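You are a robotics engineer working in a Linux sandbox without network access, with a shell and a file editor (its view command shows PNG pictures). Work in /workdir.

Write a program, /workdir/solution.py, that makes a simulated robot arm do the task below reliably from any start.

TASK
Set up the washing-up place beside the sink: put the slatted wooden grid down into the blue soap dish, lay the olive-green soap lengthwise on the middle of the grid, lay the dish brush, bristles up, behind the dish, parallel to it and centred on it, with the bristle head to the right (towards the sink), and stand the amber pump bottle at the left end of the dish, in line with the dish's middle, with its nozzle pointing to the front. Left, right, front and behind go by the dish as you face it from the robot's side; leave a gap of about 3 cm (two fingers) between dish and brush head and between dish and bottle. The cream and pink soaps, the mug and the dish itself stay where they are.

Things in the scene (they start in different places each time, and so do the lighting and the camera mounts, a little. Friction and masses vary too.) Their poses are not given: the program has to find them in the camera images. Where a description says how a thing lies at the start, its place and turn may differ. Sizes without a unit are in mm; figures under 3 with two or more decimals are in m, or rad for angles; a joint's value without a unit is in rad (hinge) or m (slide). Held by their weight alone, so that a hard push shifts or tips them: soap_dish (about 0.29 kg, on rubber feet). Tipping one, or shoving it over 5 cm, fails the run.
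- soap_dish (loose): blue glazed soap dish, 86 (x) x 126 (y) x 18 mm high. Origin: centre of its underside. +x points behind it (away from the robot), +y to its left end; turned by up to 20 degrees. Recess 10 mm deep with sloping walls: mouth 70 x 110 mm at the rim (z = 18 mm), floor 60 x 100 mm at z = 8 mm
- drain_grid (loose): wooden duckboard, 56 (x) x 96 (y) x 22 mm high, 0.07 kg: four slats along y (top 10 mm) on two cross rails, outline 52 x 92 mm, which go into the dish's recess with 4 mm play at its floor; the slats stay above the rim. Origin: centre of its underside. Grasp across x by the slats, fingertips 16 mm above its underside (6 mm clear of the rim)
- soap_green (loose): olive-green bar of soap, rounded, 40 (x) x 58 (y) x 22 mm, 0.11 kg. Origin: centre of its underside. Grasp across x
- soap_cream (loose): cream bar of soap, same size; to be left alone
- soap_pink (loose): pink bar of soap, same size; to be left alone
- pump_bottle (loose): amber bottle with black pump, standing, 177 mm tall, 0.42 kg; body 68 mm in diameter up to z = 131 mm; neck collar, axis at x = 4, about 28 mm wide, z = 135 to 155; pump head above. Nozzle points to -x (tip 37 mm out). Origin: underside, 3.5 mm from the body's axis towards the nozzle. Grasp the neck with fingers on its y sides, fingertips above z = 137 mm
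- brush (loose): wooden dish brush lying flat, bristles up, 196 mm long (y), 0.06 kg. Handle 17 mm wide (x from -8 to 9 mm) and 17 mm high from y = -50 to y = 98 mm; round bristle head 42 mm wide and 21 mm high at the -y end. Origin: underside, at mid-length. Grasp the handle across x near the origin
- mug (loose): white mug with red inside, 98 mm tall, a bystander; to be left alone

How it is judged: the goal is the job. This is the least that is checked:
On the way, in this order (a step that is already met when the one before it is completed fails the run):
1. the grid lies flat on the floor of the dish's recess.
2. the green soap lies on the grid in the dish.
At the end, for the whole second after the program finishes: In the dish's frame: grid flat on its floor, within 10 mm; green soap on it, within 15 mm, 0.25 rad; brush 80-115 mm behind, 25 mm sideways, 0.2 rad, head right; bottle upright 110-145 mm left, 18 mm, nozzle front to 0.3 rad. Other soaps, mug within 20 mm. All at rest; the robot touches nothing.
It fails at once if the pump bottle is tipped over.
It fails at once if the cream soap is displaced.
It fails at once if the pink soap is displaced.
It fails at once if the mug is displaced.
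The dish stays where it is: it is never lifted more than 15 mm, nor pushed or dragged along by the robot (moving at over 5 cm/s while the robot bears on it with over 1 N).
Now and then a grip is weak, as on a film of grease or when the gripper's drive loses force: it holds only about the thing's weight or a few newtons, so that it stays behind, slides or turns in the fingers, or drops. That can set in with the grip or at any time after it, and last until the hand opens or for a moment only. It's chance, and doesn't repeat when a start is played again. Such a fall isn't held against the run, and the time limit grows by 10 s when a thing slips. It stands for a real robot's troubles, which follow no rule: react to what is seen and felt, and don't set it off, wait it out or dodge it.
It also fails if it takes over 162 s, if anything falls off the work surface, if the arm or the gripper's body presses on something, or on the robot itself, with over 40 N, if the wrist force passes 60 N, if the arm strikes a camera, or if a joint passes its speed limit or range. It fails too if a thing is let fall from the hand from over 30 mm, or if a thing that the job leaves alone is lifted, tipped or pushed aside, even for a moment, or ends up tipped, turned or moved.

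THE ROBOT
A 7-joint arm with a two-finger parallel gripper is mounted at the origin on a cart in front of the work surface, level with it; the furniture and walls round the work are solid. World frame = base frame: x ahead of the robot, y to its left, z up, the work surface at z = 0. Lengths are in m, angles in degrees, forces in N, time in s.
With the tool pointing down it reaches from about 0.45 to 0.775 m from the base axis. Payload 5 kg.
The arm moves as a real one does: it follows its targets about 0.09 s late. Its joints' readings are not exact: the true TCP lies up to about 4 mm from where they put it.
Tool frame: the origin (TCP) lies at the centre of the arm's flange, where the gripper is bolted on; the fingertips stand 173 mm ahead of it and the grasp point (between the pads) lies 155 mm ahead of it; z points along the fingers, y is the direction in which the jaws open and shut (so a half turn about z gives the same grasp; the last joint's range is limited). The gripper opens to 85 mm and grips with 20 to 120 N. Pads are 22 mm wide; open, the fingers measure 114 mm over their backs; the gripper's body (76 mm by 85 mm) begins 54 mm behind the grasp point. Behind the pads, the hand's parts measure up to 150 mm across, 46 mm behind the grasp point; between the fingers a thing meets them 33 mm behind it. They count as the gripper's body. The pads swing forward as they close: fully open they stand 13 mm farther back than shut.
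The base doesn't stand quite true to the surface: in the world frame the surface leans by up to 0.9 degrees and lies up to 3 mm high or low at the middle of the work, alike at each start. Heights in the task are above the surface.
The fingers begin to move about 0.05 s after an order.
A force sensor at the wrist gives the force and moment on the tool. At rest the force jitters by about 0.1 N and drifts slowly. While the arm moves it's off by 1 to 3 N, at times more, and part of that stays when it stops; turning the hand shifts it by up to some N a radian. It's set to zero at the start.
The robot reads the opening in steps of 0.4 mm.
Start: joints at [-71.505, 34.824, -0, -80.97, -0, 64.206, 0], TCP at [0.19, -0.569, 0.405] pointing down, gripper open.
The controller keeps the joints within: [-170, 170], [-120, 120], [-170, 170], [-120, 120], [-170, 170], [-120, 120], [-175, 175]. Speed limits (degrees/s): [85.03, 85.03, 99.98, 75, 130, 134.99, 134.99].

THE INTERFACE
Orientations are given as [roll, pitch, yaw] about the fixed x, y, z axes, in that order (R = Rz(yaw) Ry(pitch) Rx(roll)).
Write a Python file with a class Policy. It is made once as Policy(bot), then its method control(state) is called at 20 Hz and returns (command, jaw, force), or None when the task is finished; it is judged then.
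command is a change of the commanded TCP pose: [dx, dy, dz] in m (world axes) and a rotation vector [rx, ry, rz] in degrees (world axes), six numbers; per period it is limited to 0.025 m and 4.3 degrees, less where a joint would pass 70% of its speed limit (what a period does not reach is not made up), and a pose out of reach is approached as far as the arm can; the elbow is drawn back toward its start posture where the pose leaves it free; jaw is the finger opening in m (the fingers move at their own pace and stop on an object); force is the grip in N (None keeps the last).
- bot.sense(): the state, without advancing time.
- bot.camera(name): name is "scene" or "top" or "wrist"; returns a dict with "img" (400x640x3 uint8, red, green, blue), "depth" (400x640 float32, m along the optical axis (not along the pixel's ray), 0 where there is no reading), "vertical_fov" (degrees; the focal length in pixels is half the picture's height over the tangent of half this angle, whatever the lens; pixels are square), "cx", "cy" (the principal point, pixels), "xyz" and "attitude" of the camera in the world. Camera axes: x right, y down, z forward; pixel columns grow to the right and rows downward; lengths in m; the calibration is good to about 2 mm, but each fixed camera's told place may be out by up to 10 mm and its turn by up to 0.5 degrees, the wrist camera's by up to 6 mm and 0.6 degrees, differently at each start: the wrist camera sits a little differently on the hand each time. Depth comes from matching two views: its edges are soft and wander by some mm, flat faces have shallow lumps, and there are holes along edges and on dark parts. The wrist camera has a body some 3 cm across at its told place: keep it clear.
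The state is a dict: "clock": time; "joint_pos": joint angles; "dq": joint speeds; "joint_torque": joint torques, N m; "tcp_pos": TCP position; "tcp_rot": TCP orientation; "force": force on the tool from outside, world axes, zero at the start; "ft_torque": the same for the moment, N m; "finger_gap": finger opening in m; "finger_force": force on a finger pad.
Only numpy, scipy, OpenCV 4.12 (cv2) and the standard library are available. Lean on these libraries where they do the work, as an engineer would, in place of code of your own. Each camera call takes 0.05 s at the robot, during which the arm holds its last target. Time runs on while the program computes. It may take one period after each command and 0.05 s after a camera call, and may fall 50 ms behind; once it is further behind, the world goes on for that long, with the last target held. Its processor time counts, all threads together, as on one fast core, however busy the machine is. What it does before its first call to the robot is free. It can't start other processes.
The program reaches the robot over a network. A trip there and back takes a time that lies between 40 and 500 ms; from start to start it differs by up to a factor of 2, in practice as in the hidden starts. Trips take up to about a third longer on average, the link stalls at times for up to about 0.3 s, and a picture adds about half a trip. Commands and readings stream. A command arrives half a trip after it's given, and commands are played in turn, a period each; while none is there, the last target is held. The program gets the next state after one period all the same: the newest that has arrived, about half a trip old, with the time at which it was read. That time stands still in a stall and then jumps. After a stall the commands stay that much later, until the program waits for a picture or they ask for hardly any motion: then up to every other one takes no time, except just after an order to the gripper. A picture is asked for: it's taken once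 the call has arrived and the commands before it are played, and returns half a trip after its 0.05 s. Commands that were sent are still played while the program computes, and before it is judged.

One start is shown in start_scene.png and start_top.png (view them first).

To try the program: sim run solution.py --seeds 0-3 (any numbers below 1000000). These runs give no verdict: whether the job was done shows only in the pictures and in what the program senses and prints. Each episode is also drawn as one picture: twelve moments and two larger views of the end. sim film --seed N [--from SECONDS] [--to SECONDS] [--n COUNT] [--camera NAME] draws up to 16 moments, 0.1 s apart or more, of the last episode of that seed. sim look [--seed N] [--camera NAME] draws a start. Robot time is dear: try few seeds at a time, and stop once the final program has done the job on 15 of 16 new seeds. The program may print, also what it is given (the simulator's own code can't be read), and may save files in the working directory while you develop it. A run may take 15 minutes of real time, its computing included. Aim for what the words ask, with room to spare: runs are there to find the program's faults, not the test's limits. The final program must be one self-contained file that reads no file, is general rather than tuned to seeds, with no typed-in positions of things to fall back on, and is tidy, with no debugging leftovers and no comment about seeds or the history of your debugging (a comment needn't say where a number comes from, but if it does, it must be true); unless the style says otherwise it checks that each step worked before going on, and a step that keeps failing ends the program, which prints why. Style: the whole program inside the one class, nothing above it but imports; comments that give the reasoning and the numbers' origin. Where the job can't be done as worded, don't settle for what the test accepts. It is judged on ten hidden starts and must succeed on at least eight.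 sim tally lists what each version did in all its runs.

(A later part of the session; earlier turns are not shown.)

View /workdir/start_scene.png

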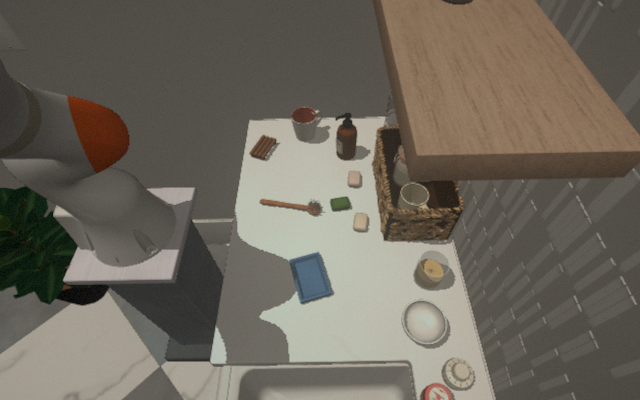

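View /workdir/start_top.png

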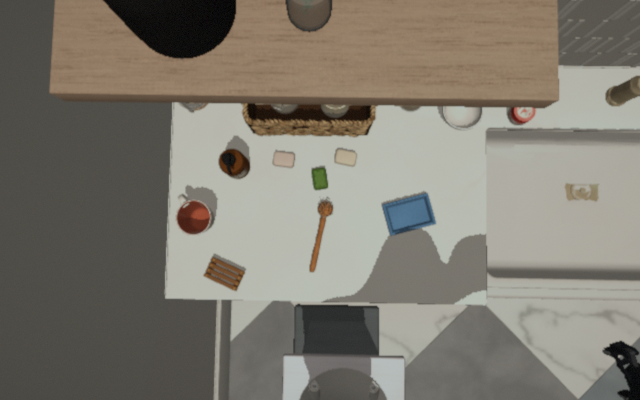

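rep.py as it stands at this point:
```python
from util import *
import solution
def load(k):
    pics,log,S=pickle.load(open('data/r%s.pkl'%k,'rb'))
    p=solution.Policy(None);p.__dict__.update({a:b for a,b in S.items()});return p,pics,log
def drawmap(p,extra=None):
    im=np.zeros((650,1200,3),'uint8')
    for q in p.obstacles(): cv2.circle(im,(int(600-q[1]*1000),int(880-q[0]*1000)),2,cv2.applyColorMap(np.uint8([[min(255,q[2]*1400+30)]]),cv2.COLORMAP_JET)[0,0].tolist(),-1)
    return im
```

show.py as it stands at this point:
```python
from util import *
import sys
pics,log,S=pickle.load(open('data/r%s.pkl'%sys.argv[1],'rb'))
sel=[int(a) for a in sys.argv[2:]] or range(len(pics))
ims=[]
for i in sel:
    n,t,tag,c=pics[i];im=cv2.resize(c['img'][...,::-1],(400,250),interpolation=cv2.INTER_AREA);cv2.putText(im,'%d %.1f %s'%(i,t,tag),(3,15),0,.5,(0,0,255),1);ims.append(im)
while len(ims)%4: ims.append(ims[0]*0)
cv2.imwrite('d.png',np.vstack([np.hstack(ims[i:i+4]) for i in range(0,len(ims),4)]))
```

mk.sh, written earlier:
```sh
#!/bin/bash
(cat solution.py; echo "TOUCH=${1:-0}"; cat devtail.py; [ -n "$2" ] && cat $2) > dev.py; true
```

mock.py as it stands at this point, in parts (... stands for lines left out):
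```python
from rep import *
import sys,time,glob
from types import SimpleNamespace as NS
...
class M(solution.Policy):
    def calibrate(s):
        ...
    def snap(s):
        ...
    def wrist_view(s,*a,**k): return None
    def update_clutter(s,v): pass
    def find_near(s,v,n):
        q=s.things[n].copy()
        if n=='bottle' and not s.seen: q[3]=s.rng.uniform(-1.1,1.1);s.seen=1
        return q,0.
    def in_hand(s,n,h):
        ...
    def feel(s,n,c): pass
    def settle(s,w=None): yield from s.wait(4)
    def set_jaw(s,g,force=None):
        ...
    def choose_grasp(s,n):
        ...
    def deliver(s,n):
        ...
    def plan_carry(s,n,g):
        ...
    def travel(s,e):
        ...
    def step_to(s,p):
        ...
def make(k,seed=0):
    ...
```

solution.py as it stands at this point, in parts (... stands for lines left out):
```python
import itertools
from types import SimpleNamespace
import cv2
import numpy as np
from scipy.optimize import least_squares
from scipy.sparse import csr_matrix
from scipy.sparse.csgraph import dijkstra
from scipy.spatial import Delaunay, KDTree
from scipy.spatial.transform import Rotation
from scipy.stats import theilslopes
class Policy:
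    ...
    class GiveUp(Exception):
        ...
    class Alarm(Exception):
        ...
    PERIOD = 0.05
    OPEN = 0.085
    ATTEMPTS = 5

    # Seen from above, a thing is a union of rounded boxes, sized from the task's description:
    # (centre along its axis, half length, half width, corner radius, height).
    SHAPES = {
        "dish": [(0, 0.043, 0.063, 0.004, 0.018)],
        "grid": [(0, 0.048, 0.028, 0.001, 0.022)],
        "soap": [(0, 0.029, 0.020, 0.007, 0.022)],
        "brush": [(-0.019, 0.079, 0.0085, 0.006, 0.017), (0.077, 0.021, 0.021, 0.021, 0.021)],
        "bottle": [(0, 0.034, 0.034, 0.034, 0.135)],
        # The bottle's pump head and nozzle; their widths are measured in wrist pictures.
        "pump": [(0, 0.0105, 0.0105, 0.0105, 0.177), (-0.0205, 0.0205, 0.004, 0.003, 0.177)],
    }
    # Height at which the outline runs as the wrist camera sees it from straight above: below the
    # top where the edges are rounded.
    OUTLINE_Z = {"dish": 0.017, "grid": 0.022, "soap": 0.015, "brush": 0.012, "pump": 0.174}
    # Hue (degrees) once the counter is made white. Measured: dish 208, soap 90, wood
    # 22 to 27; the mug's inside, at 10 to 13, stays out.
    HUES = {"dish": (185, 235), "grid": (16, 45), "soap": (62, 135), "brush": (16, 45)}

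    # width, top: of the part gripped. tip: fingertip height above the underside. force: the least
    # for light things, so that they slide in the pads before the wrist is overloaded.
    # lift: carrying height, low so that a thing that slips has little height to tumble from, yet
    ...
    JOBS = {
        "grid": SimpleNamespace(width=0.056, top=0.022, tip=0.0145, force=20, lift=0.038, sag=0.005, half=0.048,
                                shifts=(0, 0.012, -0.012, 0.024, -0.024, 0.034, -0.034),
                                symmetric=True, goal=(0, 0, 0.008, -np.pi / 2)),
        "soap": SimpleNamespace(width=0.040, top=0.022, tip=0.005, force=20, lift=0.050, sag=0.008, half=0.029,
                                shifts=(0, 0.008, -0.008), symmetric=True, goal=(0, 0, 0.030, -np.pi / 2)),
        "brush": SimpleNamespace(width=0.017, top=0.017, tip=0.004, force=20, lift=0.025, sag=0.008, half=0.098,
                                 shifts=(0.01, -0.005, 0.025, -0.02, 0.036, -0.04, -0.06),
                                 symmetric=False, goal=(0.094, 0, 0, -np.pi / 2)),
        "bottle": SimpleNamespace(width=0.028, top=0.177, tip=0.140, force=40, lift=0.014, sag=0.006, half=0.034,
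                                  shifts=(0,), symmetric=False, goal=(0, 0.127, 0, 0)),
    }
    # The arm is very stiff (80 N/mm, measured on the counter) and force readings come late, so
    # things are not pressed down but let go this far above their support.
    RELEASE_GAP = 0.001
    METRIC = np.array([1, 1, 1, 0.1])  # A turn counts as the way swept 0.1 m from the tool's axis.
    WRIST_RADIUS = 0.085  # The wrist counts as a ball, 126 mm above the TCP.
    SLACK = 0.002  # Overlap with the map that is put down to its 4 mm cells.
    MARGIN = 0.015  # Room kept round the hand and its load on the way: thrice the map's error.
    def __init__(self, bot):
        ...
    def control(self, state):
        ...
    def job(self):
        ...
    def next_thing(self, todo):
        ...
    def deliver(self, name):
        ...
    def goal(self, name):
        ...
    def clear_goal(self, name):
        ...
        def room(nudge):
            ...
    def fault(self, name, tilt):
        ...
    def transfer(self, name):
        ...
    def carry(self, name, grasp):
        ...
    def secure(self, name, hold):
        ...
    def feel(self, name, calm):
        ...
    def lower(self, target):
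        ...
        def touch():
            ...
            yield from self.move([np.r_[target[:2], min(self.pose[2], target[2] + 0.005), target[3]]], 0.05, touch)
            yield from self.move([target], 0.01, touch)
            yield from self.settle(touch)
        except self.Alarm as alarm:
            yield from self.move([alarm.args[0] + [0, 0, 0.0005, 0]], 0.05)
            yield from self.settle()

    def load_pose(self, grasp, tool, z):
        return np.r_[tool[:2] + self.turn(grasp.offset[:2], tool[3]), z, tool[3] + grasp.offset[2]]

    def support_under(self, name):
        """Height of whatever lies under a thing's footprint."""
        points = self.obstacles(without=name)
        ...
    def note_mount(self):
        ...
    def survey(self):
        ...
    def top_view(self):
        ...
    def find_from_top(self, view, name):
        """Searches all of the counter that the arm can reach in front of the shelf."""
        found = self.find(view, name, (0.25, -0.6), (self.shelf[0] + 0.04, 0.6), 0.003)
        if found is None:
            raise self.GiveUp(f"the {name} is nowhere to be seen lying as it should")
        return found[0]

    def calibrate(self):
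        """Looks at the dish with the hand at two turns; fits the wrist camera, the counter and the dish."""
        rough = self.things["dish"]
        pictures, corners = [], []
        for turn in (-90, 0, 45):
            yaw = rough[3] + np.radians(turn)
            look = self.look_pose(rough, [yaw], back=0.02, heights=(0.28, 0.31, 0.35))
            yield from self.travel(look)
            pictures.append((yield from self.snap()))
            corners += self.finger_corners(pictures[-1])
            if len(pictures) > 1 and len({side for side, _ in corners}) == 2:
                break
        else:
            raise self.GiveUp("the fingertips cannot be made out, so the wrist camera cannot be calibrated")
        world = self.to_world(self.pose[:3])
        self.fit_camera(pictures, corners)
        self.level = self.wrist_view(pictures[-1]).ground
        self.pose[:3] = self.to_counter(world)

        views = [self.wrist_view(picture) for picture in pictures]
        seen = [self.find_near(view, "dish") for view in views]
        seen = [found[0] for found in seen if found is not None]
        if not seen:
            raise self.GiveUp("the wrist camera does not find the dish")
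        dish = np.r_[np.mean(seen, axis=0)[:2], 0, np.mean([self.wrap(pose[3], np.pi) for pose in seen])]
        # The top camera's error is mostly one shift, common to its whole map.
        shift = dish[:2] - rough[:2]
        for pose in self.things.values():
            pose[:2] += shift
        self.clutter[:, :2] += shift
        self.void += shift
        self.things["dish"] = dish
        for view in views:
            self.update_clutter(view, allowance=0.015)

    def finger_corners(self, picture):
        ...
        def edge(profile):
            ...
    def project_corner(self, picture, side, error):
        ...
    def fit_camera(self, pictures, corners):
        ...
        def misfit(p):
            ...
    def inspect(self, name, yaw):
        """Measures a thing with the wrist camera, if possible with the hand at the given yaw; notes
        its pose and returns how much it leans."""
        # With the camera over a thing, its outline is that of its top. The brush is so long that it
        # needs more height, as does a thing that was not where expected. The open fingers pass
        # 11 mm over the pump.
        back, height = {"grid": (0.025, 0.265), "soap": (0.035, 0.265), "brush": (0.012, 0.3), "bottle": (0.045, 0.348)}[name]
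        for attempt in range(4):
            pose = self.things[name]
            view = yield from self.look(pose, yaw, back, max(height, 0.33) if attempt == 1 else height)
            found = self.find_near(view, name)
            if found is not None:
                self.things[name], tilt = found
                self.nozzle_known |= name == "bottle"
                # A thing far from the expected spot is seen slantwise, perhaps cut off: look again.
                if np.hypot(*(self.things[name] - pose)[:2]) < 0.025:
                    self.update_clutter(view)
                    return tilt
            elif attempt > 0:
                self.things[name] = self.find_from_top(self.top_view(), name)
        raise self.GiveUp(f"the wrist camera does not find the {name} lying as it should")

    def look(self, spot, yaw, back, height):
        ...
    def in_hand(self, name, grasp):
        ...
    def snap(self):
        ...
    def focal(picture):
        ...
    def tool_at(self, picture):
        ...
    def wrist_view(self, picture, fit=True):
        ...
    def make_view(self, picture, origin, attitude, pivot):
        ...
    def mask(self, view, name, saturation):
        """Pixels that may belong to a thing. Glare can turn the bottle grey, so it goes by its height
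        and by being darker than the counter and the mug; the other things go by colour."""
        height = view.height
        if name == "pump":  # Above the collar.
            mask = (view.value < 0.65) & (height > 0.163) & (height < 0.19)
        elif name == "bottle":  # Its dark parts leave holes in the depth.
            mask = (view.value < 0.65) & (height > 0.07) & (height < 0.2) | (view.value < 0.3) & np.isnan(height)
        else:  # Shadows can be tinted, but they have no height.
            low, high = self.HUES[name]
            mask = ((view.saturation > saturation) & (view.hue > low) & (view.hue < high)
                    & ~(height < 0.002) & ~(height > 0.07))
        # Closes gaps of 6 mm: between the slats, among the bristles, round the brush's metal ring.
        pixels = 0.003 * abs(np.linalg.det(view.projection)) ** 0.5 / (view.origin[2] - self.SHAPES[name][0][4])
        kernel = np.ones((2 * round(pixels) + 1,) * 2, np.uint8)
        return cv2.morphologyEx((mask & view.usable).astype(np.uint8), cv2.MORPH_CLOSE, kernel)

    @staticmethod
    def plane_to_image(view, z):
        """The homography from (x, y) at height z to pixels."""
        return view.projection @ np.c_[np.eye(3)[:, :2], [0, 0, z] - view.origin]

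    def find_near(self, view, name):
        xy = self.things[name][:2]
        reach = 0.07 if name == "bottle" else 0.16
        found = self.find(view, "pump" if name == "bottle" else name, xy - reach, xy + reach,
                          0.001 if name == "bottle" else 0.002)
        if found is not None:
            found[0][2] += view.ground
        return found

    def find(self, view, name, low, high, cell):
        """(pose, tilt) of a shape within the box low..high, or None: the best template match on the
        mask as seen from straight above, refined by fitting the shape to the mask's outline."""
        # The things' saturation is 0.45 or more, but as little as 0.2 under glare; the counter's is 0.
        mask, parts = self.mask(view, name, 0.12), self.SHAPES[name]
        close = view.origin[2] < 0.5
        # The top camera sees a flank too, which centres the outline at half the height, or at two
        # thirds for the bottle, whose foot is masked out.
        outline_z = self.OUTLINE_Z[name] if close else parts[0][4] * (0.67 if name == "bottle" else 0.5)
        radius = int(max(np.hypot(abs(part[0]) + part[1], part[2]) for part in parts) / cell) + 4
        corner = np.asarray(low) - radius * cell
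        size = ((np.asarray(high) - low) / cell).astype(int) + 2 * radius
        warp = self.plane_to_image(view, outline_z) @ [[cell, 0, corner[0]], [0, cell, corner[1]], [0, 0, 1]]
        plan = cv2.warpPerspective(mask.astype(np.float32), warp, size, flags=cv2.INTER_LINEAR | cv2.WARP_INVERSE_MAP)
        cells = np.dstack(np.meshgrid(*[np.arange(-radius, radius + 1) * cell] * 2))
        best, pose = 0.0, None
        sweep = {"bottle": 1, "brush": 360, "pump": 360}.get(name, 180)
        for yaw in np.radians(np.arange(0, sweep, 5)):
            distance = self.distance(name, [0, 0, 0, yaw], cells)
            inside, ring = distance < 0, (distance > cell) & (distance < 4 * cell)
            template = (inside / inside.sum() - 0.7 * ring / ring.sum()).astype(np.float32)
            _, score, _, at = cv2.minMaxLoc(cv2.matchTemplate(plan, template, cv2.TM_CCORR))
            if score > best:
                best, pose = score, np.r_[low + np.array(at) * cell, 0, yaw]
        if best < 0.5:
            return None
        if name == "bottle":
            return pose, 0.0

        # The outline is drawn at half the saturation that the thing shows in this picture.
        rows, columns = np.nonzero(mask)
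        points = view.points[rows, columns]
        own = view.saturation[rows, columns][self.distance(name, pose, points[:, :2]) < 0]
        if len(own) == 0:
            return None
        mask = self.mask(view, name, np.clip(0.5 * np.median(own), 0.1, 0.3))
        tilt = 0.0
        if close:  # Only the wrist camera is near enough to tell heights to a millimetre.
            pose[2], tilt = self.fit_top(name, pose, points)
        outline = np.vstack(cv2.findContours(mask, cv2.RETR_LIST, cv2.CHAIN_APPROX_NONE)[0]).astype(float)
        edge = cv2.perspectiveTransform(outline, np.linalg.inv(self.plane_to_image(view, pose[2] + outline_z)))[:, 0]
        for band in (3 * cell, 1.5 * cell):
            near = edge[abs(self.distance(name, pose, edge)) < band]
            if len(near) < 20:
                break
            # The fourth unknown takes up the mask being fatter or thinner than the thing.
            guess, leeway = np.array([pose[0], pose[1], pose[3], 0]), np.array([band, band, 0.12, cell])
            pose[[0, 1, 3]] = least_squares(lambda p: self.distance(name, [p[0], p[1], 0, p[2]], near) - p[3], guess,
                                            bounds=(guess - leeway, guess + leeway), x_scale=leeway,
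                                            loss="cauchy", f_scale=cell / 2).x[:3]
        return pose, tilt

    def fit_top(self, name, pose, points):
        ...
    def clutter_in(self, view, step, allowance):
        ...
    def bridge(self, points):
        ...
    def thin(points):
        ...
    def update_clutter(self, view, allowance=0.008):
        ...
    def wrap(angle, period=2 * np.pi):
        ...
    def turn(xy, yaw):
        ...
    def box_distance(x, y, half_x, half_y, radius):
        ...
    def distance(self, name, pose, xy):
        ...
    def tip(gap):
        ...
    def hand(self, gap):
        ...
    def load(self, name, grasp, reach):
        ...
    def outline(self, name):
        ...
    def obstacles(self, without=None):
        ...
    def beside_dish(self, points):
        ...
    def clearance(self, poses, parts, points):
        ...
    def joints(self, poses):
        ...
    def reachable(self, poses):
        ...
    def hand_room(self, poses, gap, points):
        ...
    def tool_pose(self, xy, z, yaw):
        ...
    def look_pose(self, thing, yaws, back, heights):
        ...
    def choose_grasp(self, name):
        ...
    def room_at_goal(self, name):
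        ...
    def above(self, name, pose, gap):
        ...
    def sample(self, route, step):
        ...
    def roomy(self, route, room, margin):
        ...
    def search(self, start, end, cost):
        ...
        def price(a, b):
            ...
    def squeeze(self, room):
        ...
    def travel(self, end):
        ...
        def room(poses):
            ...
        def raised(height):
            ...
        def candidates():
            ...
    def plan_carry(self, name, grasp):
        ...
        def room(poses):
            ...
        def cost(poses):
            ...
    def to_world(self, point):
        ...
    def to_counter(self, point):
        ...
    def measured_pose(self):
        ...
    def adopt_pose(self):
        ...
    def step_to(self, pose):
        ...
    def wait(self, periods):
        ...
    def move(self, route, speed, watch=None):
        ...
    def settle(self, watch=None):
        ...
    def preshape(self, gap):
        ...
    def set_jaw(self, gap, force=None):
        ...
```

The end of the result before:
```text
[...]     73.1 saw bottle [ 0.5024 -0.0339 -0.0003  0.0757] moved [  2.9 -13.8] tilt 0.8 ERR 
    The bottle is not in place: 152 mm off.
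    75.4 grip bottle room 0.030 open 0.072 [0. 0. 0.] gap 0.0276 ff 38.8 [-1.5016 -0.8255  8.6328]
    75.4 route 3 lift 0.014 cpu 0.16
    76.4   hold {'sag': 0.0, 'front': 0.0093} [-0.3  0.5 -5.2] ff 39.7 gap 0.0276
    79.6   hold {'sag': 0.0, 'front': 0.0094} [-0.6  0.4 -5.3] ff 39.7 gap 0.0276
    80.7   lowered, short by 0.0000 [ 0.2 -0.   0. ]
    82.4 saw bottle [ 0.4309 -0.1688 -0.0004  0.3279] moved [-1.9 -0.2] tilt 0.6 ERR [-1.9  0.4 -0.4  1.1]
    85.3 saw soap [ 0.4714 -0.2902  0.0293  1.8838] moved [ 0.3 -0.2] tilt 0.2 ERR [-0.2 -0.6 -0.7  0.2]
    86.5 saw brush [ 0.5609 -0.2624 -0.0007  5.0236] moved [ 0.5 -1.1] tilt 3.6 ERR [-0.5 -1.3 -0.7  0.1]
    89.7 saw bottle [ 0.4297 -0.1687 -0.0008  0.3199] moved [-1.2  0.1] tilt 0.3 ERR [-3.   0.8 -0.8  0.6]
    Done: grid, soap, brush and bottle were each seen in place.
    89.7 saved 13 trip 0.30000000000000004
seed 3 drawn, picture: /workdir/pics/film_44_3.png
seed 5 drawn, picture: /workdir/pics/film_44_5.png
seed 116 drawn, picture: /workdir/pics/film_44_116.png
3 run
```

```bash
cd /workdir; python3 - <<'E'
s=open('solution.py').read()
def rep(a,b,n=1):
    global s
    assert s.count(a)==n,(a,s.count(a))
    s=s.replace(a,b)
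def between(a,b,new):
    global s
    i=s.index(a);j=s.index(b,i);s=s[:i]+new+s[j:]
rep("force=40, lift=0.014, sag=0.006","force=30, lift=0.010, sag=0.004")
rep('''        "brush": [(-0.019''','''        "soap on edge": [(0, 0.029, 0.011, 0.005, 0.040)],
        "soap on end": [(0, 0.020, 0.011, 0.005, 0.058)],
        "brush": [(-0.019''')
between("    # Height at which the outline runs","    # Hue (degrees)",'''    # How far below its top a thing's outline runs, seen from straight above: its edges are rounded.
    OUTLINE_DROP = {"dish": 0.001, "grid": 0, "soap": 0.007, "brush": 0.005, "pump": 0.003}
''')
rep('''        outline_z = self.OUTLINE_Z[name] if close else parts[0][4] * (0.67 if name == "bottle" else 0.5)
''','''        top = parts[0][4]
        outline_z = top - self.OUTLINE_DROP[name.split()[0]] if close else top * (0.67 if name == "bottle" else 0.5)
''')
rep("low, high = self.HUES[name]","low, high = self.HUES[name.split()[0]]")
rep("& ~(height > 0.07))","& ~(height > (0.1 if \"soap\" in name else 0.07)))")
between("    def find_near(","    def find(",'''    def find_near(self, view, name):
        """The best match near where a thing is expected. A soap that fell may stand on a narrow face."""
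        xy = self.things[name][:2]
        reach, cell = (0.07, 0.001) if name == "bottle" else (0.16, 0.002)
        shapes = {"bottle": ["pump"], "soap": ["soap", "soap on edge", "soap on end"]}.get(name, [name])
        matches = filter(None, (self.find(view, shape, xy - reach, xy + reach, cell) for shape in shapes))
        found = max(matches, key=lambda match: match.score, default=None)
        if found is not None:
            found.pose[2] += view.ground
        return found

''')
rep('''"""(pose, tilt) of a shape within the box low..high, or None''','''"""A shape's pose, tilt and score within the box low..high, or None''')
rep("            return pose, 0.0\n","            return SimpleNamespace(shape=name, pose=pose, tilt=0.0, score=best)\n")
rep("        return pose, tilt\n","        return SimpleNamespace(shape=name, pose=pose, tilt=tilt, score=best)\n")
rep("        return found[0]\n","        return found.pose\n")
rep("[found[0] for found in seen if found is not None]","[found.pose for found in seen if found is not None]")
between("        for attempt in range(4):\n            pose = self.things[name]","        raise self.GiveUp(f\"the wrist camera does not find the {name}",'''        for attempt in range(6):
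            pose = self.things[name]
            view = yield from self.look(pose, yaw, back, max(height, 0.33) if missed else height)
            found = self.find_near(view, name)
            if found is None:
                if missed:
                    self.things[name] = self.find_from_top(self.top_view(), name)
                missed = True
                continue
            self.things[name], missed = found.pose, False
            self.nozzle_known |= name == "bottle"
            if np.hypot(*(found.pose - pose)[:2]) > 0.025:
                continue  # So far from the expected spot it is seen slantwise, perhaps cut off.
            if found.shape.startswith("soap on"):
                yield from self.tip_over(found)
                continue
            self.update_clutter(view)
            return found.tilt
'''.replace("        for attempt in range(6):","        missed = False\n        for _ in range(7):"))
rep("    def load_pose(",'''    def tip_over(self, found):
        """Lays a soap that stands on a narrow face flat again, by pushing it 12 mm below its top
        with the shut fingers. A push of 20 mm leans it well past its balance."""
        print(f"Found the {found.shape}: tipping it over.")
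        height = self.SHAPES[found.shape][0][4]
        top, points, options = found.pose[2] + height, self.obstacles(without="soap"), []
        self.things["soap"] = np.r_[found.pose[:2], top - self.JOBS["soap"].top, found.pose[3]]
        for side, flip in itertools.product((-np.pi / 2, np.pi / 2), (0, np.pi)):
            heading = found.pose[3] + side
            # The fingers meet the soap 22 mm from its middle.
            stroke = [self.tool_pose(found.pose[:2] - self.turn([way, 0], heading), top - 0.012 + self.tip(0), heading + flip)
                      for way in (0.032, 0.002)]
            landing = found.pose + np.r_[self.turn([0.008 + height / 2, 0], heading), 0, 0]
            room = min(self.hand_room(self.sample(stroke, 0.01), 0, points).min(),
                       self.distance("soap", landing, self.clutter[:, :2]).min() - 0.01)
            free = np.clip(self.distance("soap", landing, points[:, :2]).min(), 0, 0.01)
            options.append((min(room, 0.01) + 0.3 * free - 0.0005 * abs(stroke[0][3] - self.pose[3]), room, stroke, landing))
        _, room, stroke, landing = max(options, key=lambda option: option[0])
        if room < 0:
            raise self.GiveUp(f"there is no room to tip over the {found.shape}")
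        yield from self.preshape(0)
        yield from self.travel(self.above("soap", stroke[0], 0))
        yield from self.move(stroke, speed=0.04)
        yield from self.move([self.above("soap", self.pose, 0)], speed=0.08)
        self.things["soap"] = landing

    def load_pose(''')
open('solution.py','w').write(s)
s=open('mock.py').read()
rep("return q,0.","return NS(pose=q,tilt=0.,shape=n)")
open('mock.py','w').write(s)
E
python3 -c "
from rep import *
import time
for k in (11,12):
  p,pics,log=load(k)
  for i,(n,t,tag,c) in enumerate(pics):
    if tag=='inspect soap' and n=='wrist':
        v=p.wrist_view(c);xy=p.to_counter(p.tool_at(c)[0])[:2];t0=time.process_time()
        r=[p.find(v,s,xy-.16,xy+.16,.002) for s in ('soap','soap on edge','soap on end')]
        print(k,i,t,[x and (round(x.score,2),x.pose) for x in r],round(time.process_time()-t0,2))
"; python3 show.py 11
```

View /workdir/d.png

```text
11 13 32.775 [(0.95, array([ 0.6405, -0.1244,  0.    ,  0.4128])), (0.72, array([ 0.6444, -0.1168,  0.    ,  0.4122])), (0.7, array([ 0.6459, -0.1193,  0.    ,  0.4169]))] 0.2
11 16 39.8667 [(0.68, array([ 0.6225, -0.1914,  0.0174,  0.6763])), (0.95, array([ 0.6204, -0.1852,  0.    ,  0.7432])), (0.9, array([ 0.6207, -0.1794,  0.    ,  0.7441]))] 0.16
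11 17 40.9 [(0.57, array([ 0.62  , -0.1883,  0.0176,  1.1736])), (0.9, array([ 0.6203, -0.1884,  0.    ,  0.7346])), (0.84, array([ 0.6267, -0.1825,  0.    ,  0.737 ]))] 0.17
11 18 44.85 [(0.61, array([ 0.6201, -0.1881,  0.0175,  1.5717])), (0.91, array([ 0.6203, -0.1879,  0.    ,  1.1373])), (0.8, array([ 0.6189, -0.1911,  0.    ,  1.1338]))] 0.17
11 19 48.9083 [(0.59, array([ 0.629 , -0.188 ,  0.0175,  1.5401])), (0.92, array([ 0.62  , -0.1876,  0.    ,  1.5385])), (0.81, array([ 0.62  , -0.1911,  0.    ,  1.5404]))] 0.18
11 20 52.5083 [(0.6, array([ 0.6111, -0.1873,  0.0173,  1.5351])), (0.92, array([ 0.62  , -0.1875,  0.    ,  1.5338])), (0.82, array([ 0.6193, -0.1911,  0.    ,  1.5336]))] 0.17
11 21 57.2917 [(0.61, array([ 0.6202, -0.1877,  0.0174,  1.5655])), (0.92, array([ 0.6205, -0.1876,  0.    ,  1.1319])), (0.8, array([ 0.6246, -0.1793,  0.    ,  1.133 ]))] 0.17
12 11 31.225 [(0.96, array([0.6647, 0.1444, 0.    , 2.5033])), (0.73, array([0.6692, 0.148 , 0.    , 2.5054])), (0.71, array([0.6736, 0.1439, 0.    , 0.953 ]))] 0.2
12 14 39.9417 [(0.99, array([ 0.5145, -0.1188,  0.    ,  1.5551])), (0.72, array([ 0.5015, -0.1215,  0.    ,  1.5569])), (0.76, array([ 0.4978, -0.1276,  0.    , -0.0085]))] 0.26
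12 15 41.0833 [(0.98, array([ 0.5151, -0.1183,  0.    ,  1.5409])), (0.73, array([ 0.5207, -0.1123,  0.    ,  1.5473])), (0.75, array([ 0.5103, -0.1257,  0.    , -0.0347]))] 0.2
12 18 49.225 [(0.8, array([ 0.4303, -0.1344,  0.03  ,  1.6178])), (0.76, array([ 0.4212, -0.1349,  0.0125,  1.6167])), (0.8, array([ 0.4327, -0.1511,  0.    ,  0.057 ]))] 0.21
12 33 87.3583 [(0.82, array([ 0.4296, -0.1345,  0.03  ,  1.6195])), (0.76, array([ 0.4212, -0.1348,  0.0127,  1.6174])), (0.79, array([ 0.4306, -0.1506,  0.    ,  0.0541]))] 0.17
```

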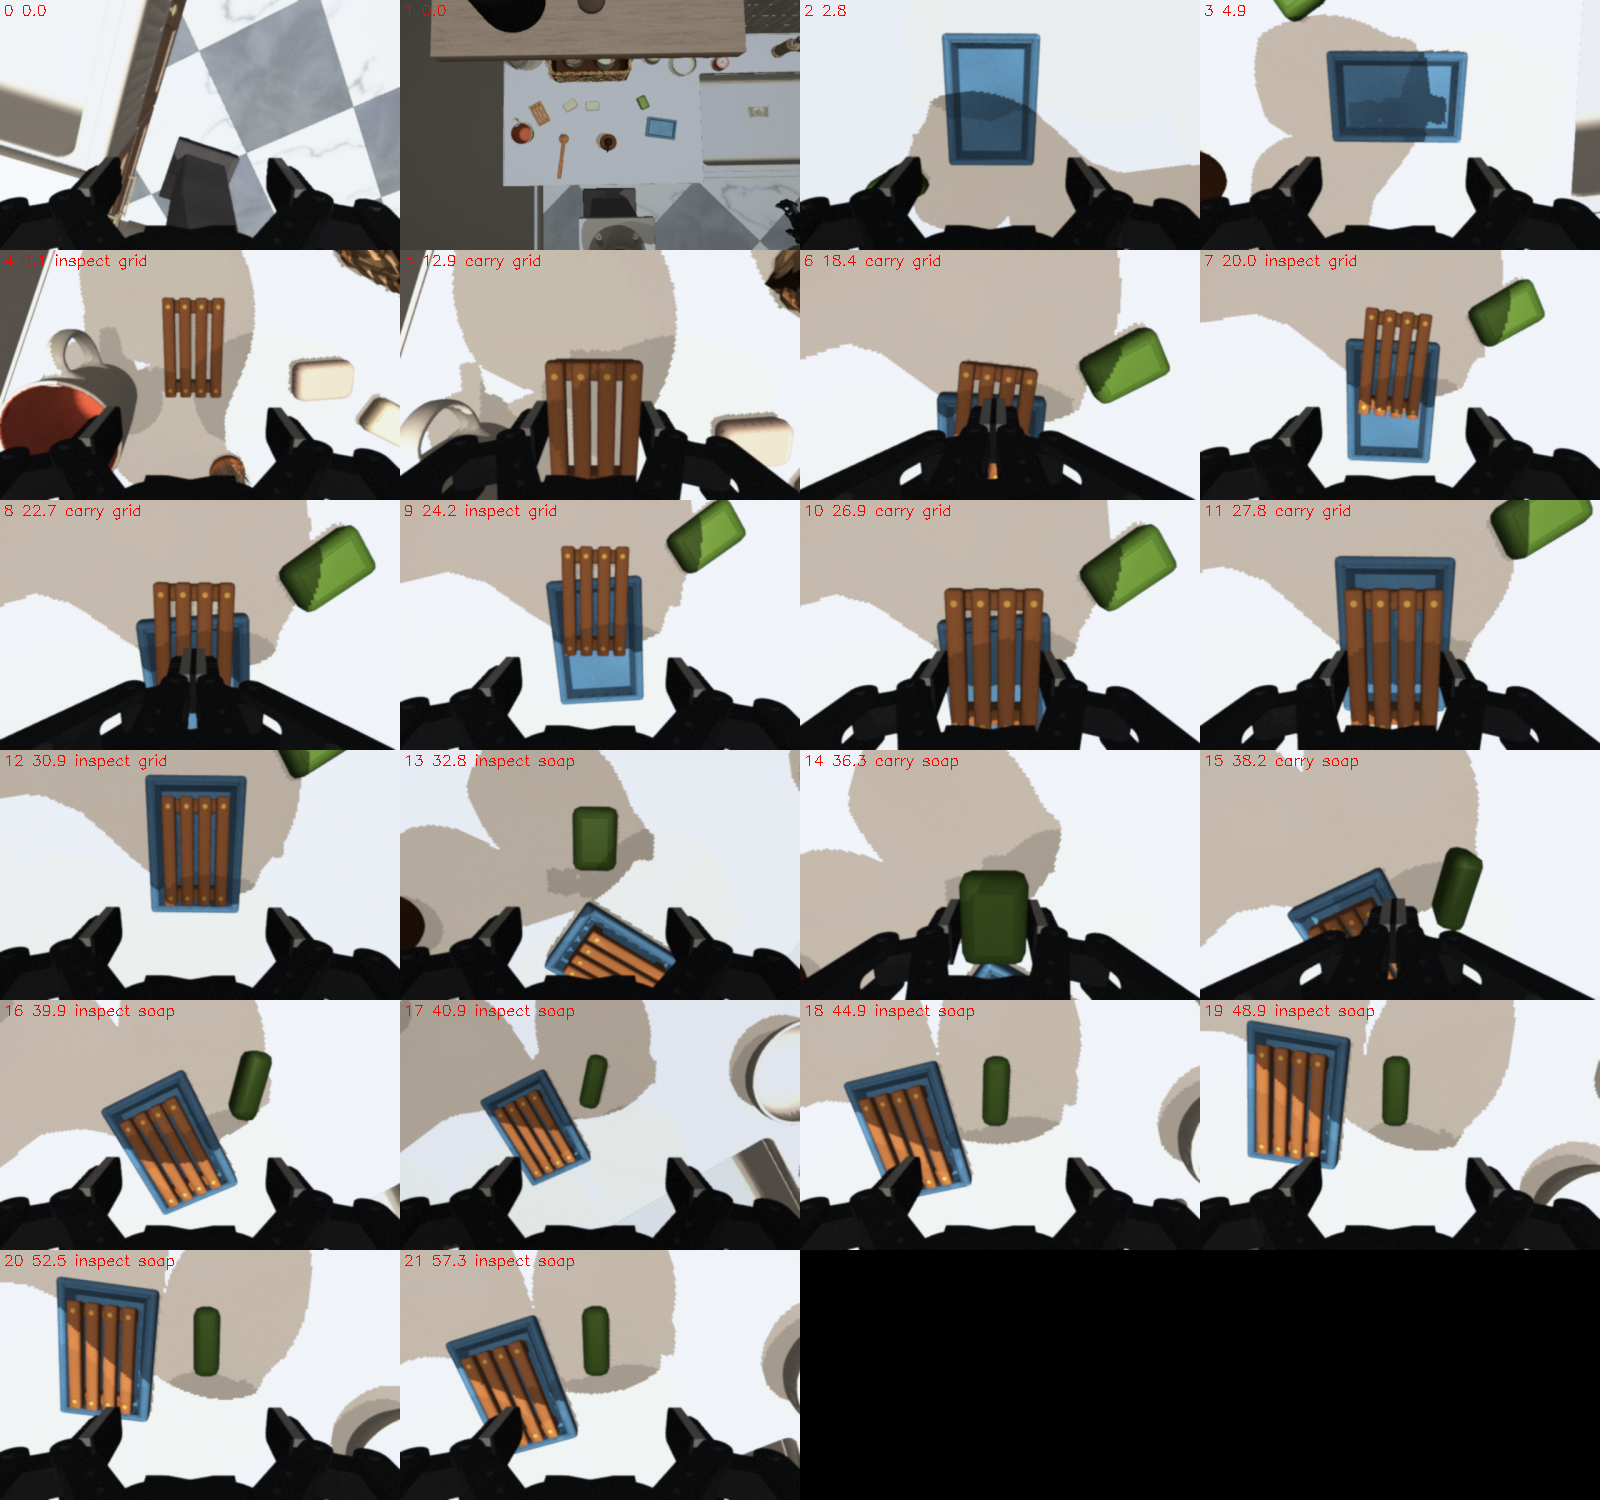

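```bash
cd /workdir; python3 - <<'E'
s=open('solution.py').read()
def rep(a,b,n=1):
    global s
    assert s.count(a)==n,(a,s.count(a))
    s=s.replace(a,b)
rep('''        radius = int(max(''','''        base = 0.0
        if close and "soap" in name:  # Nothing else is green, so the mask tells how high it lies.
            heights = view.height[(mask > 0) & np.isfinite(view.height)]
            base = np.percentile(heights, 80) - top if len(heights) else -1
            if base < -0.008:
                return None
        radius = int(max(''')
rep("warp = self.plane_to_image(view, outline_z)","warp = self.plane_to_image(view, base + outline_z)")
open('solution.py','w').write(s)
E
python3 -c "
from rep import *
for k in (11,12,13,10):
  p,pics,log=load(k)
  for i,(n,t,tag,c) in enumerate(pics):
    if tag=='inspect soap' and n=='wrist':
        v=p.wrist_view(c);xy=p.to_counter(p.tool_at(c)[0])[:2]
        r=[p.find(v,s,xy-.16,xy+.16,.002) for s in ('soap','soap on edge','soap on end')]
        print(k,i,[x and (round(x.score,2),x.pose[2].round(3)) for x in r])
"
sed -e "s/s.at={.*/s.at={'grid':0,'soap':.06,'brush':0,'bottle':.12}/" inj.py > inj2.py; ./mk.sh 0 inj2.py; sim run dev.py --seeds 5,7 | grep -v -e ' next ' -e ' cal ' -e route
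```

```text
11 13 [(0.95, np.float64(0.0)), None, None]
11 16 [(0.59, np.float64(0.017)), (0.95, np.float64(0.0)), None]
11 17 [None, (0.9, np.float64(0.0)), None]
11 18 [(0.53, np.float64(0.017)), (0.91, np.float64(0.0)), None]
11 19 [(0.53, np.float64(0.017)), (0.92, np.float64(0.0)), None]
11 20 [(0.53, np.float64(0.017)), (0.92, np.float64(0.0)), None]
11 21 [(0.53, np.float64(0.017)), (0.92, np.float64(0.0)), None]
12 11 [(0.96, np.float64(0.0)), None, None]
12 14 [(0.99, np.float64(0.0)), None, None]
12 15 [(0.98, np.float64(0.0)), None, None]
12 18 [(0.98, np.float64(0.03)), (0.77, np.float64(0.013)), (0.8, np.float64(0.0))]
12 33 [(0.97, np.float64(0.03)), (0.77, np.float64(0.013)), (0.8, np.float64(0.0))]
13 11 [(0.96, np.float64(0.0)), None, None]
13 14 [(0.96, np.float64(0.0)), None, None]
13 17 [(0.94, np.float64(0.03)), (0.76, np.float64(0.013)), (0.79, np.float64(0.0))]
13 32 [(0.94, np.float64(0.03)), (0.77, np.float64(0.013)), (0.78, np.float64(0.0))]
10 16 [(0.98, np.float64(0.0)), None, None]
10 19 [(0.99, np.float64(0.03)), (0.77, np.float64(0.013)), (0.79, np.float64(0.0))]
seed 5: ran (70.43 s, 0.53 s of it while the program computed)
  peaks (forces smoothed over 0.04 s; joint_speed as a share of its limit): {'wrist_N': 4.87, 'joint_speed': 0.49}
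  printed:
    9.3 saw grid [0.6007 0.3215 0.0006 0.4781] moved [-2.3  2. ] tilt 0.1 ERR 
    11.6 grip grid room 0.010 open 0.080 [-0.012  0.     0.   ] gap 0.0553 ff 21.1 [-0.4547 -0.8482  3.5209]
    13.1   hold {'sag': 0.0, 'front': 0.0353} [-0.2 -0.7 -0.6] ff 21.3 gap 0.0553
    18.6   hold {'sag': 0.0, 'front': 0.0353} [ 0.3 -0.9 -0.6] ff 21.4 gap 0.0553
    20.0   lowered, short by 0.0000 [ 0.  -0.4 -0.1]
    21.6 saw grid [ 0.5282 -0.2016  0.0076  1.4134] moved [-0.3 -0.7] tilt 0.1 ERR [-0.2 -0.7 -0.4 -0.1]
    23.3 saw soap [ 0.6405 -0.1244 -0.0008  0.4125] moved [-0.4  1. ] tilt 0.3 ERR 
    25.2 grip soap room 0.029 open 0.064 [0. 0. 0.] gap 0.0396 ff 21.6 [-0.0584 -1.1432  2.7507]
    26.7   hold {'sag': 0.0, 'front': 0.0291} [-0.1 -0.8 -1.1] ff 21.1 gap 0.0396
    27.3 INJECT soap 0.06
    27.4   ALARM [ 0.9 -0.2  1.1] 0.0 0.041856000000000004
    28.4   hold None [-0.1 -0.9 -0.2] ff 0.0 gap 0.0000
    The soap slipped out of the fingers.
    Found the soap on edge: tipping it over.
    Found the soap on edge: tipping it over.
    Found the soap on edge: tipping it over.
    Found the soap on edge: tipping it over.
    Found the soap on edge: tipping it over.
    Found the soap on edge: tipping it over.
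    Stopped: the wrist camera does not find the soap lying as it should.
    68.9 saved 14 trip 0.15000000000000002
seed 7: ran (84.48 s, 1.55 s of it while the program computed)
  peaks (forces smoothed over 0.04 s; joint_speed as a share of its limit): {'wrist_N': 7.21, 'joint_speed': 0.52}
  printed:
    7.7 saw grid [0.4115 0.2778 0.0005 1.1335] moved [4. 4.] tilt 0.2 ERR 
    9.3 grip grid room 0.030 open 0.080 [0. 0. 0.] gap 0.0553 ff 20.1 [-2.2861 -0.1684  5.2603]
    10.6   hold {'sag': 0.0, 'front': 0.0479} [-0.9 -0.2 -0.7] ff 21.4 gap 0.0553
    15.8   hold {'sag': 0.0, 'front': 0.0479} [-1.  -0.2 -0.6] ff 21.4 gap 0.0553
    17.2   lowered, short by 0.0000 [ 0.1 -0.2 -0.2]
    18.8 saw grid [ 0.5884 -0.2522  0.0076  1.3695] moved [-0.2 -0.2] tilt 0.2 ERR [-0.1 -0.2 -0.4 -0.1]
    21.2 saw soap [ 0.6261  0.1971 -0.0005  0.5726] moved [2.5 1.9] tilt 0.1 ERR 
    23.3 grip soap room 0.011 open 0.064 [0. 0. 0.] gap 0.0396 ff 21.4 [-0.3178  0.2939  2.1689]
    24.9   hold {'sag': 0.0, 'front': 0.0293} [-0.8 -0.1 -1.2] ff 21.0 gap 0.0396
    27.3 INJECT soap 0.06
    27.5   ALARM [-0.6  0.1  1. ] 0.0 0.04416
    28.2   hold None [-0.9 -0.4  0.1] ff 0.0 gap 0.0000
    The soap slipped out of the fingers.
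    30.5 saw soap [ 0.5975 -0.1358 -0.0004  1.2632] moved [12.4 51.4] tilt 0.1 ERR 
    The soap is not in place: 117 mm off.
    32.4 grip soap room 0.030 open 0.064 [0. 0. 0.] gap 0.0396 ff 21.2 [-0.6309 -0.2234  2.4198]
    33.8   hold {'sag': 0.0, 'front': 0.0296} [-0.8 -0.2 -1.3] ff 20.8 gap 0.0396
    35.1   hold {'sag': 0.0, 'front': 0.0295} [-0.9 -0.2 -1.1] ff 20.8 gap 0.0396
    36.4   lowered, short by 0.0000 [-0.   0.  -0.2]
    37.9 saw soap [ 0.5883 -0.2519  0.0297  1.369 ] moved [-0.2  0. ] tilt 0.3 ERR [-0.3 -0.  -0.3 -0.1]
    40.6 saw brush [ 0.417   0.1364 -0.0005  6.1683] moved [2.5 3.3] tilt 0.2 ERR 
    43.1 grip brush room 0.010 open 0.041 [0.02 0.   0.  ] gap 0.0165 ff 20.4 [-1.3253  0.1849  5.908 ]
    44.5   hold {'sag': 0.0, 'front': 0.0954} [-0.3  0.2 -0.6] ff 19.6 gap 0.0165
    49.2   hold {'sag': 0.0, 'front': 0.0955} [ 0.1 -0.3 -0.7] ff 19.6 gap 0.0165
    50.5   lowered, short by 0.0000 [-0.2 -0.1  0.2]
    52.5 saw brush [ 0.6807 -0.2711 -0.0006  4.5198] moved [ 0.  -0.4] tilt 1.9 ERR [ 0.1 -0.4 -0.6  0.4]
    55.7 saw bottle [0.6416 0.3057 0.0003 0.7888] moved [6.6 1.2] tilt 0.2 ERR 
    59.1 grip bottle room 0.030 open 0.072 [0. 0. 0.] gap 0.0284 ff 29.3 [-1.4605 -0.1252  3.3866]
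    60.0   hold {'sag': 0.0, 'front': 0.009} [-0.6 -0.2 -4.9] ff 29.9 gap 0.0284
    64.1 INJECT bottle 0.12
    64.4   ALARM [0.1 1.1 3.8] 0.0 0.033792
    65.5   hold None [-0.5 -0.4 -3. ] ff 26.7 gap 0.0146
    The bottle slipped out of the fingers.
    67.3 saw bottle [ 0.5665 -0.0149 -0.0006  6.155 ] moved [8.6 6.4] tilt 1.6 ERR 
    The bottle is not in place: 122 mm off.
    69.3 grip bottle room 0.030 open 0.072 [0. 0. 0.] gap 0.0284 ff 29.2 [-1.5985 -0.3943  6.1608]
    70.1   hold {'sag': 0.0, 'front': 0.0093} [-0.3  0.1 -4.9] ff 29.9 gap 0.0284
    72.5   hold {'sag': 0.0, 'front': 0.0096} [-0.3 -0.1 -4.8] ff 29.9 gap 0.0284
    73.5   lowered, short by 0.0000 [-0.2  0.4 -0.1]
    75.3 saw bottle [ 0.613  -0.1269 -0.0007  6.0687] moved [-0.8  0.6] tilt 0.9 ERR [-0.9  0.4 -0.7 -0.8]
    78.4 saw soap [ 0.5885 -0.2523  0.0299  1.3701] moved [ 0.2 -0.4] tilt 0.2 ERR [ 0.1 -0.3 -0.1 -0. ]
    79.7 saw brush [ 0.6811 -0.2699 -0.0003  4.5185] moved [0.4 1.2] tilt 2.4 ERR [ 0.3  0.8 -0.3  0.4]
    83.1 saw bottle [ 0.6131 -0.1267 -0.001   6.0597] moved [0.1 0.2] tilt 1.0 ERR [-0.9  0.7 -1.  -1.3]
    Done: grid, soap, brush and bottle were each seen in place.
    83.1 saved 15 trip 0.15000000000000002
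seed 5 drawn, picture: /workdir/pics/film_46_5.png
seed 7 drawn, picture: /workdir/pics/film_46_7.png
2 run
```

```bash
cd /workdir; python3 - <<'E'
s=open('solution.py').read()
def rep(a,b,n=1):
    global s
    assert s.count(a)==n,(a,s.count(a))
    s=s.replace(a,b)
rep('''by pushing it 12 mm below its top
        with the shut fingers. A push of 20 mm leans it well past its balance."""''','''with the shut fingers. A level push
        would only slide it; one that rises at 45 degrees lifts its near face and leans it past its balance."""''')
rep('''top - 0.012 + self.tip(0), heading + flip)
                      for way in (0.032, 0.002)]''','''top - below + self.tip(0), heading + flip)
                      for way, below in ((0.032, 0.017), (0.023, 0.017), (-0.001, -0.007))]''')
rep('''f"the wrist camera does not find the {name} lying as it should"''','''f"the {name} is not found, or not lying as it should"''')
open('solution.py','w').write(s)
E
sed -e "s/s.at={.*/s.at={'grid':0,'soap':.06,'brush':0,'bottle':0}/" inj.py > inj2.py; ./mk.sh 0 inj2.py; sim run dev.py --seeds 5 | grep -v -e ' next ' -e ' cal ' -e route -e hold
```

```text
seed 5: ran (68.23 s, 0.81 s of it while the program computed)
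  peaks (forces smoothed over 0.04 s; joint_speed as a share of its limit): {'wrist_N': 4.83, 'joint_speed': 0.48}
  printed:
    9.5 saw grid [0.6007 0.3215 0.0006 0.4776] moved [-2.3  2. ] tilt 0.1 ERR 
    11.6 grip grid room 0.010 open 0.080 [-0.012  0.     0.   ] gap 0.0553 ff 21.1 [-0.3254 -0.8673  3.3408]
    20.1   lowered, short by 0.0000 [ 0.  -0.2 -0.1]
    21.7 saw grid [ 0.5282 -0.2016  0.0076  1.4136] moved [-0.3 -0.7] tilt 0.2 ERR [-0.2 -0.7 -0.4 -0. ]
    23.5 saw soap [ 0.6405 -0.1244 -0.0008  0.413 ] moved [-0.4  1. ] tilt 0.3 ERR 
    25.4 grip soap room 0.029 open 0.064 [0. 0. 0.] gap 0.0396 ff 21.6 [ 0.2264 -1.0682  2.1643]
    27.4 INJECT soap 0.06
    27.7   ALARM [-0.5 -0.9  1.5] 0.0 0.045696
    The soap slipped out of the fingers.
    Found the soap on edge: tipping it over.
    Found the soap on edge: tipping it over.
    Found the soap on edge: tipping it over.
    Found the soap on edge: tipping it over.
    Found the soap on edge: tipping it over.
    Stopped: the soap is not found, or not lying as it should.
    66.9 saved 16 trip 0.15000000000000002
seed 5 drawn, picture: /workdir/pics/film_47_5.png
1 run
```

```bash
cd /workdir; python3 -c "
from rep import *
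p,pics,log=load(16)
for i,(n,t,tag,c) in enumerate(pics):
    if tag=='inspect soap' and n=='wrist':
        v=p.wrist_view(c);xy=p.to_counter(p.tool_at(c)[0])[:2]
        r=p.find(v,'soap on edge',xy-.16,xy+.16,.002);print(i,round(t,1),r and r.pose)
for st,q,j,t in log[::2]:
    if 30<st['clock']<38 and q[2]<.225: print(round(st['clock'],2),q,st['force'].round(1))
"; sim film --seed 5 --from 32.5 --to 36 --n 12 --camera wrist
```

```text
8 23.3 None
11 29.9 [ 0.6162 -0.1875  0.      0.951 ]
12 30.8 [ 0.6169 -0.1899  0.      0.9426]
13 37.9 [ 0.6102 -0.1848  0.      0.9499]
14 45.2 [ 0.6028 -0.1796  0.      0.9543]
15 52.4 [ 0.6012 -0.1746  0.      1.1667]
16 59.5 [ 0.5952 -0.1711  0.      1.2905]
17 66.6 [ 0.5991 -0.1702  0.      1.4174]
32.97 [ 0.6427 -0.2087  0.2247  2.5111] [ 1.1 -0.6  0. ]
33.07 [ 0.6428 -0.2087  0.2244  2.5134] [ 0.9 -0.9 -0.6]
33.16 [ 0.6428 -0.2087  0.2217  2.5134] [ 1.  -0.8 -0.1]
33.27 [ 0.6428 -0.2087  0.2179  2.5134] [ 1.  -0.7  0.8]
33.36 [ 0.6428 -0.2087  0.214   2.5134] [ 0.4 -1.1  0.1]
33.46 [ 0.6428 -0.2087  0.2101  2.5134] [ 0.3 -1.1  0.2]
33.55 [ 0.6428 -0.2087  0.2063  2.5134] [ 0.3 -1.2  0.2]
33.67 [ 0.6428 -0.2087  0.2024  2.5134] [ 0.8 -1.3  0. ]
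33.77 [ 0.6428 -0.2087  0.1985  2.5134] [ 0.9 -1.4  0.2]
33.87 [ 0.6428 -0.2087  0.1959  2.5134] [ 0.6 -1.   0.3]
33.94 [ 0.6426 -0.2086  0.1956  2.5134] [ 0.7 -1.2  0.1]
33.94 [ 0.6406 -0.2071  0.1956  2.5134] [ 0.7 -1.2  0.1]
34.17 [ 0.6377 -0.205   0.1956  2.5134] [ 0.7 -0.8  0.2]
34.27 [ 0.6357 -0.2036  0.1956  2.5134] [ 1.1 -0.8  0.1]
34.35 [ 0.6353 -0.2033  0.1958  2.5134] [ 0.7 -0.9  0.2]
34.47 [ 0.6338 -0.2022  0.1978  2.5134] [ 0.2 -0.8 -0.2]
34.57 [ 0.6315 -0.2005  0.2006  2.5134] [ 0.5 -0.7 -0.1]
34.66 [ 0.6292 -0.1989  0.2034  2.5134] [ 0.9 -1.  -0.4]
34.76 [ 0.6269 -0.1972  0.2062  2.5134] [ 1.  -1.3 -0.2]
34.87 [ 0.6246 -0.1956  0.2091  2.5134] [ 0.8 -1.1 -0.3]
34.97 [ 0.6224 -0.1939  0.2119  2.5134] [ 0.5 -0.7 -0.4]
35.07 [ 0.6201 -0.1922  0.2147  2.5134] [ 0.6 -0.9 -0.4]
35.17 [ 0.6178 -0.1906  0.2175  2.5134] [ 1.1 -0.8 -0.3]
35.27 [ 0.6162 -0.1894  0.2194  2.5134] [ 1.2 -1.4 -0.5]
35.37 [ 0.6161 -0.1893  0.22    2.5134] [ 0.4 -0.6  0.2]
35.46 [ 0.6161 -0.1893  0.223   2.5134] [ 0.7 -0.4  0.2]
35.57 [ 0.6161 -0.1893  0.2246  2.5134] [ 0.2 -0.8  0.2]
35.66 [ 0.6157 -0.1894  0.225   2.5009] [ 0.3 -1.  -0.6]
picture: /workdir/pics/part_0_5.png
```

View /workdir/pics/part_0_5.png

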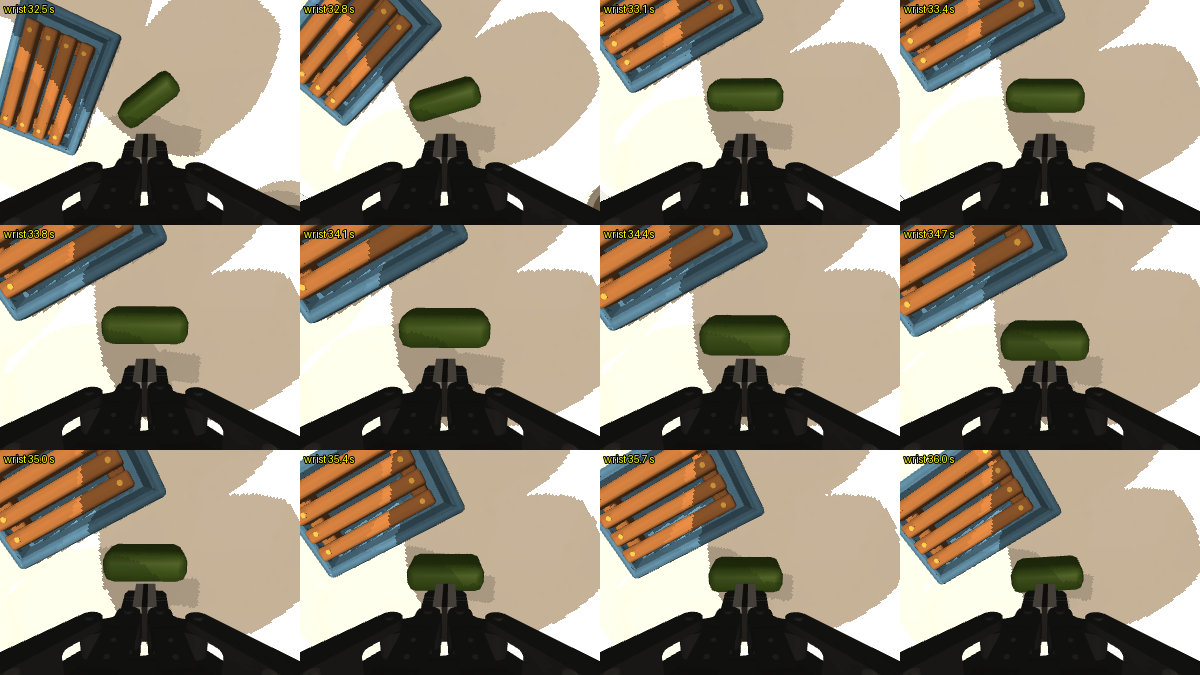

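```bash
cd /workdir; python3 - <<'E'
s=open('solution.py').read()
def rep(a,b,n=1):
    global s
    assert s.count(a)==n,(a,s.count(a))
    s=s.replace(a,b)
rep('''A level push
        would only slide it; one that rises at 45 degrees lifts its near face and leans it past its balance."""''','''It is so slippery
        that a slow push only slides it; a brisk one near its top, rising a little, sets it turning."""''')
rep("((0.032, 0.017), (0.023, 0.017), (-0.001, -0.007))","((0.045, 0.018), (-0.01, 0.004))")
rep("        yield from self.move(stroke, speed=0.04)\n","        yield from self.move(stroke[:1], speed=0.08)\n        yield from self.move(stroke[1:], speed=0.3)\n")
rep("self.turn([0.008 + height / 2, 0], heading)","self.turn([0.025 + height / 2, 0], heading)")
open('solution.py','w').write(s)
E
./mk.sh 0 inj2.py; sim run dev.py --seeds 5 | grep -v -e ' next ' -e ' cal ' -e route -e hold
```

```text
seed 5: ran (93.5 s, 2.4 s of it while the program computed)
  peaks (forces smoothed over 0.04 s; joint_speed as a share of its limit): {'wrist_N': 10.75, 'joint_speed': 0.54}
  printed:
    9.3 saw grid [0.6008 0.3215 0.0006 0.4779] moved [-2.3  2.1] tilt 0.1 ERR 
    11.5 grip grid room 0.010 open 0.080 [-0.012  0.     0.   ] gap 0.0553 ff 21.1 [-0.5779 -0.9592  3.5212]
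    20.1   lowered, short by 0.0000 [ 0.1 -0.4  0. ]
    21.6 saw grid [ 0.5282 -0.2017  0.0076  1.4132] moved [-0.3 -0.7] tilt 0.1 ERR [-0.2 -0.8 -0.4 -0.1]
    23.4 saw soap [ 0.6405 -0.1244 -0.0008  0.4139] moved [-0.3  1.1] tilt 0.2 ERR 
    25.4 grip soap room 0.029 open 0.064 [0. 0. 0.] gap 0.0396 ff 21.6 [ 0.0647 -0.9554  2.7382]
    27.4 INJECT soap 0.06
    27.7   ALARM [-0.5 -1.   1.6] 0.0 0.045696
    The soap slipped out of the fingers.
    Found the soap on edge: tipping it over.
    Found the soap on edge: tipping it over.
    44.1 saw soap [ 0.5891 -0.1652  0.0098  1.509 ] moved [13.7  4. ] tilt 16.2 ERR 
    The soap is not in place: 70 mm off.
    46.6 grip soap room 0.011 open 0.082 [0.     0.     1.3908] gap 0.0580 ff 5.8 [-0.2211 -0.8908 -0.108 ]
    The soap is slipping: putting it down to grip it anew.
    49.1   lowered, short by 0.0000 [-0.1  0.  -0.3]
    50.4 saw soap [ 0.5914 -0.1714 -0.0005  1.3732] moved [ 2.4 -6.2] tilt 0.1 ERR 
    The soap is not in place: 70 mm off.
    52.3 grip soap room 0.009 open 0.082 [0.     0.     1.3908] gap 0.0614 ff 17.9 [-2.5001  0.2501 10.461 ]
    56.3   lowered, short by 0.0000 [-0.2 -0.3 -0.2]
    57.8 saw soap [ 0.5252 -0.2012  0.0296  1.4173] moved [-3.3 -0.2] tilt 0.1 ERR [-3.3 -0.7 -0.4  0.2]
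    61.4 saw brush [0.4136 0.2296 0.0004 6.1464] moved [-2.3  2.5] tilt 2.9 ERR 
    63.6 grip brush room 0.017 open 0.041 [-0.01  0.    0.  ] gap 0.0165 ff 20.8 [-0.8301 -0.681   3.8823]
    72.5   lowered, short by 0.0000 [-0.  -0.1 -0. ]
    74.6 saw brush [ 0.6214 -0.2156 -0.0004  4.5568] moved [0.  0.1] tilt 1.6 ERR [ 0.   0.1 -0.4  0. ]
    77.0 saw bottle [0.4724 0.0315 0.0005 6.1057] moved [ 1.3 -2.5] tilt 1.4 ERR 
    79.0 grip bottle room 0.030 open 0.072 [0. 0. 0.] gap 0.0276 ff 29.1 [-1.5481 -0.8685  7.2229]
    83.0   lowered, short by 0.0000 [ 0. -0. -0.]
    84.9 saw bottle [ 0.5481 -0.0755  0.0001  6.0849] moved [-0.2  0.1] tilt 1.6 ERR [-0.2  0.1  0.1 -2.4]
    87.7 saw soap [ 0.524  -0.2011  0.0292  1.4111] moved [-1.1  0.1] tilt 0.2 ERR [-4.4 -0.8 -0.8 -0.2]
    89.2 saw brush [ 0.6213 -0.2153 -0.0005  4.5571] moved [-0.1  0.2] tilt 1.3 ERR [-0.1  0.3 -0.5  0.1]
    92.1 saw bottle [ 0.5487 -0.0757  0.0003  6.0902] moved [ 0.6 -0.3] tilt 1.9 ERR [ 0.4 -0.1  0.3 -2.1]
    Done: grid, soap, brush and bottle were each seen in place.
    92.1 saved 17 trip 0.15000000000000002
seed 5 drawn, picture: /workdir/pics/film_48_5.png
1 run
```

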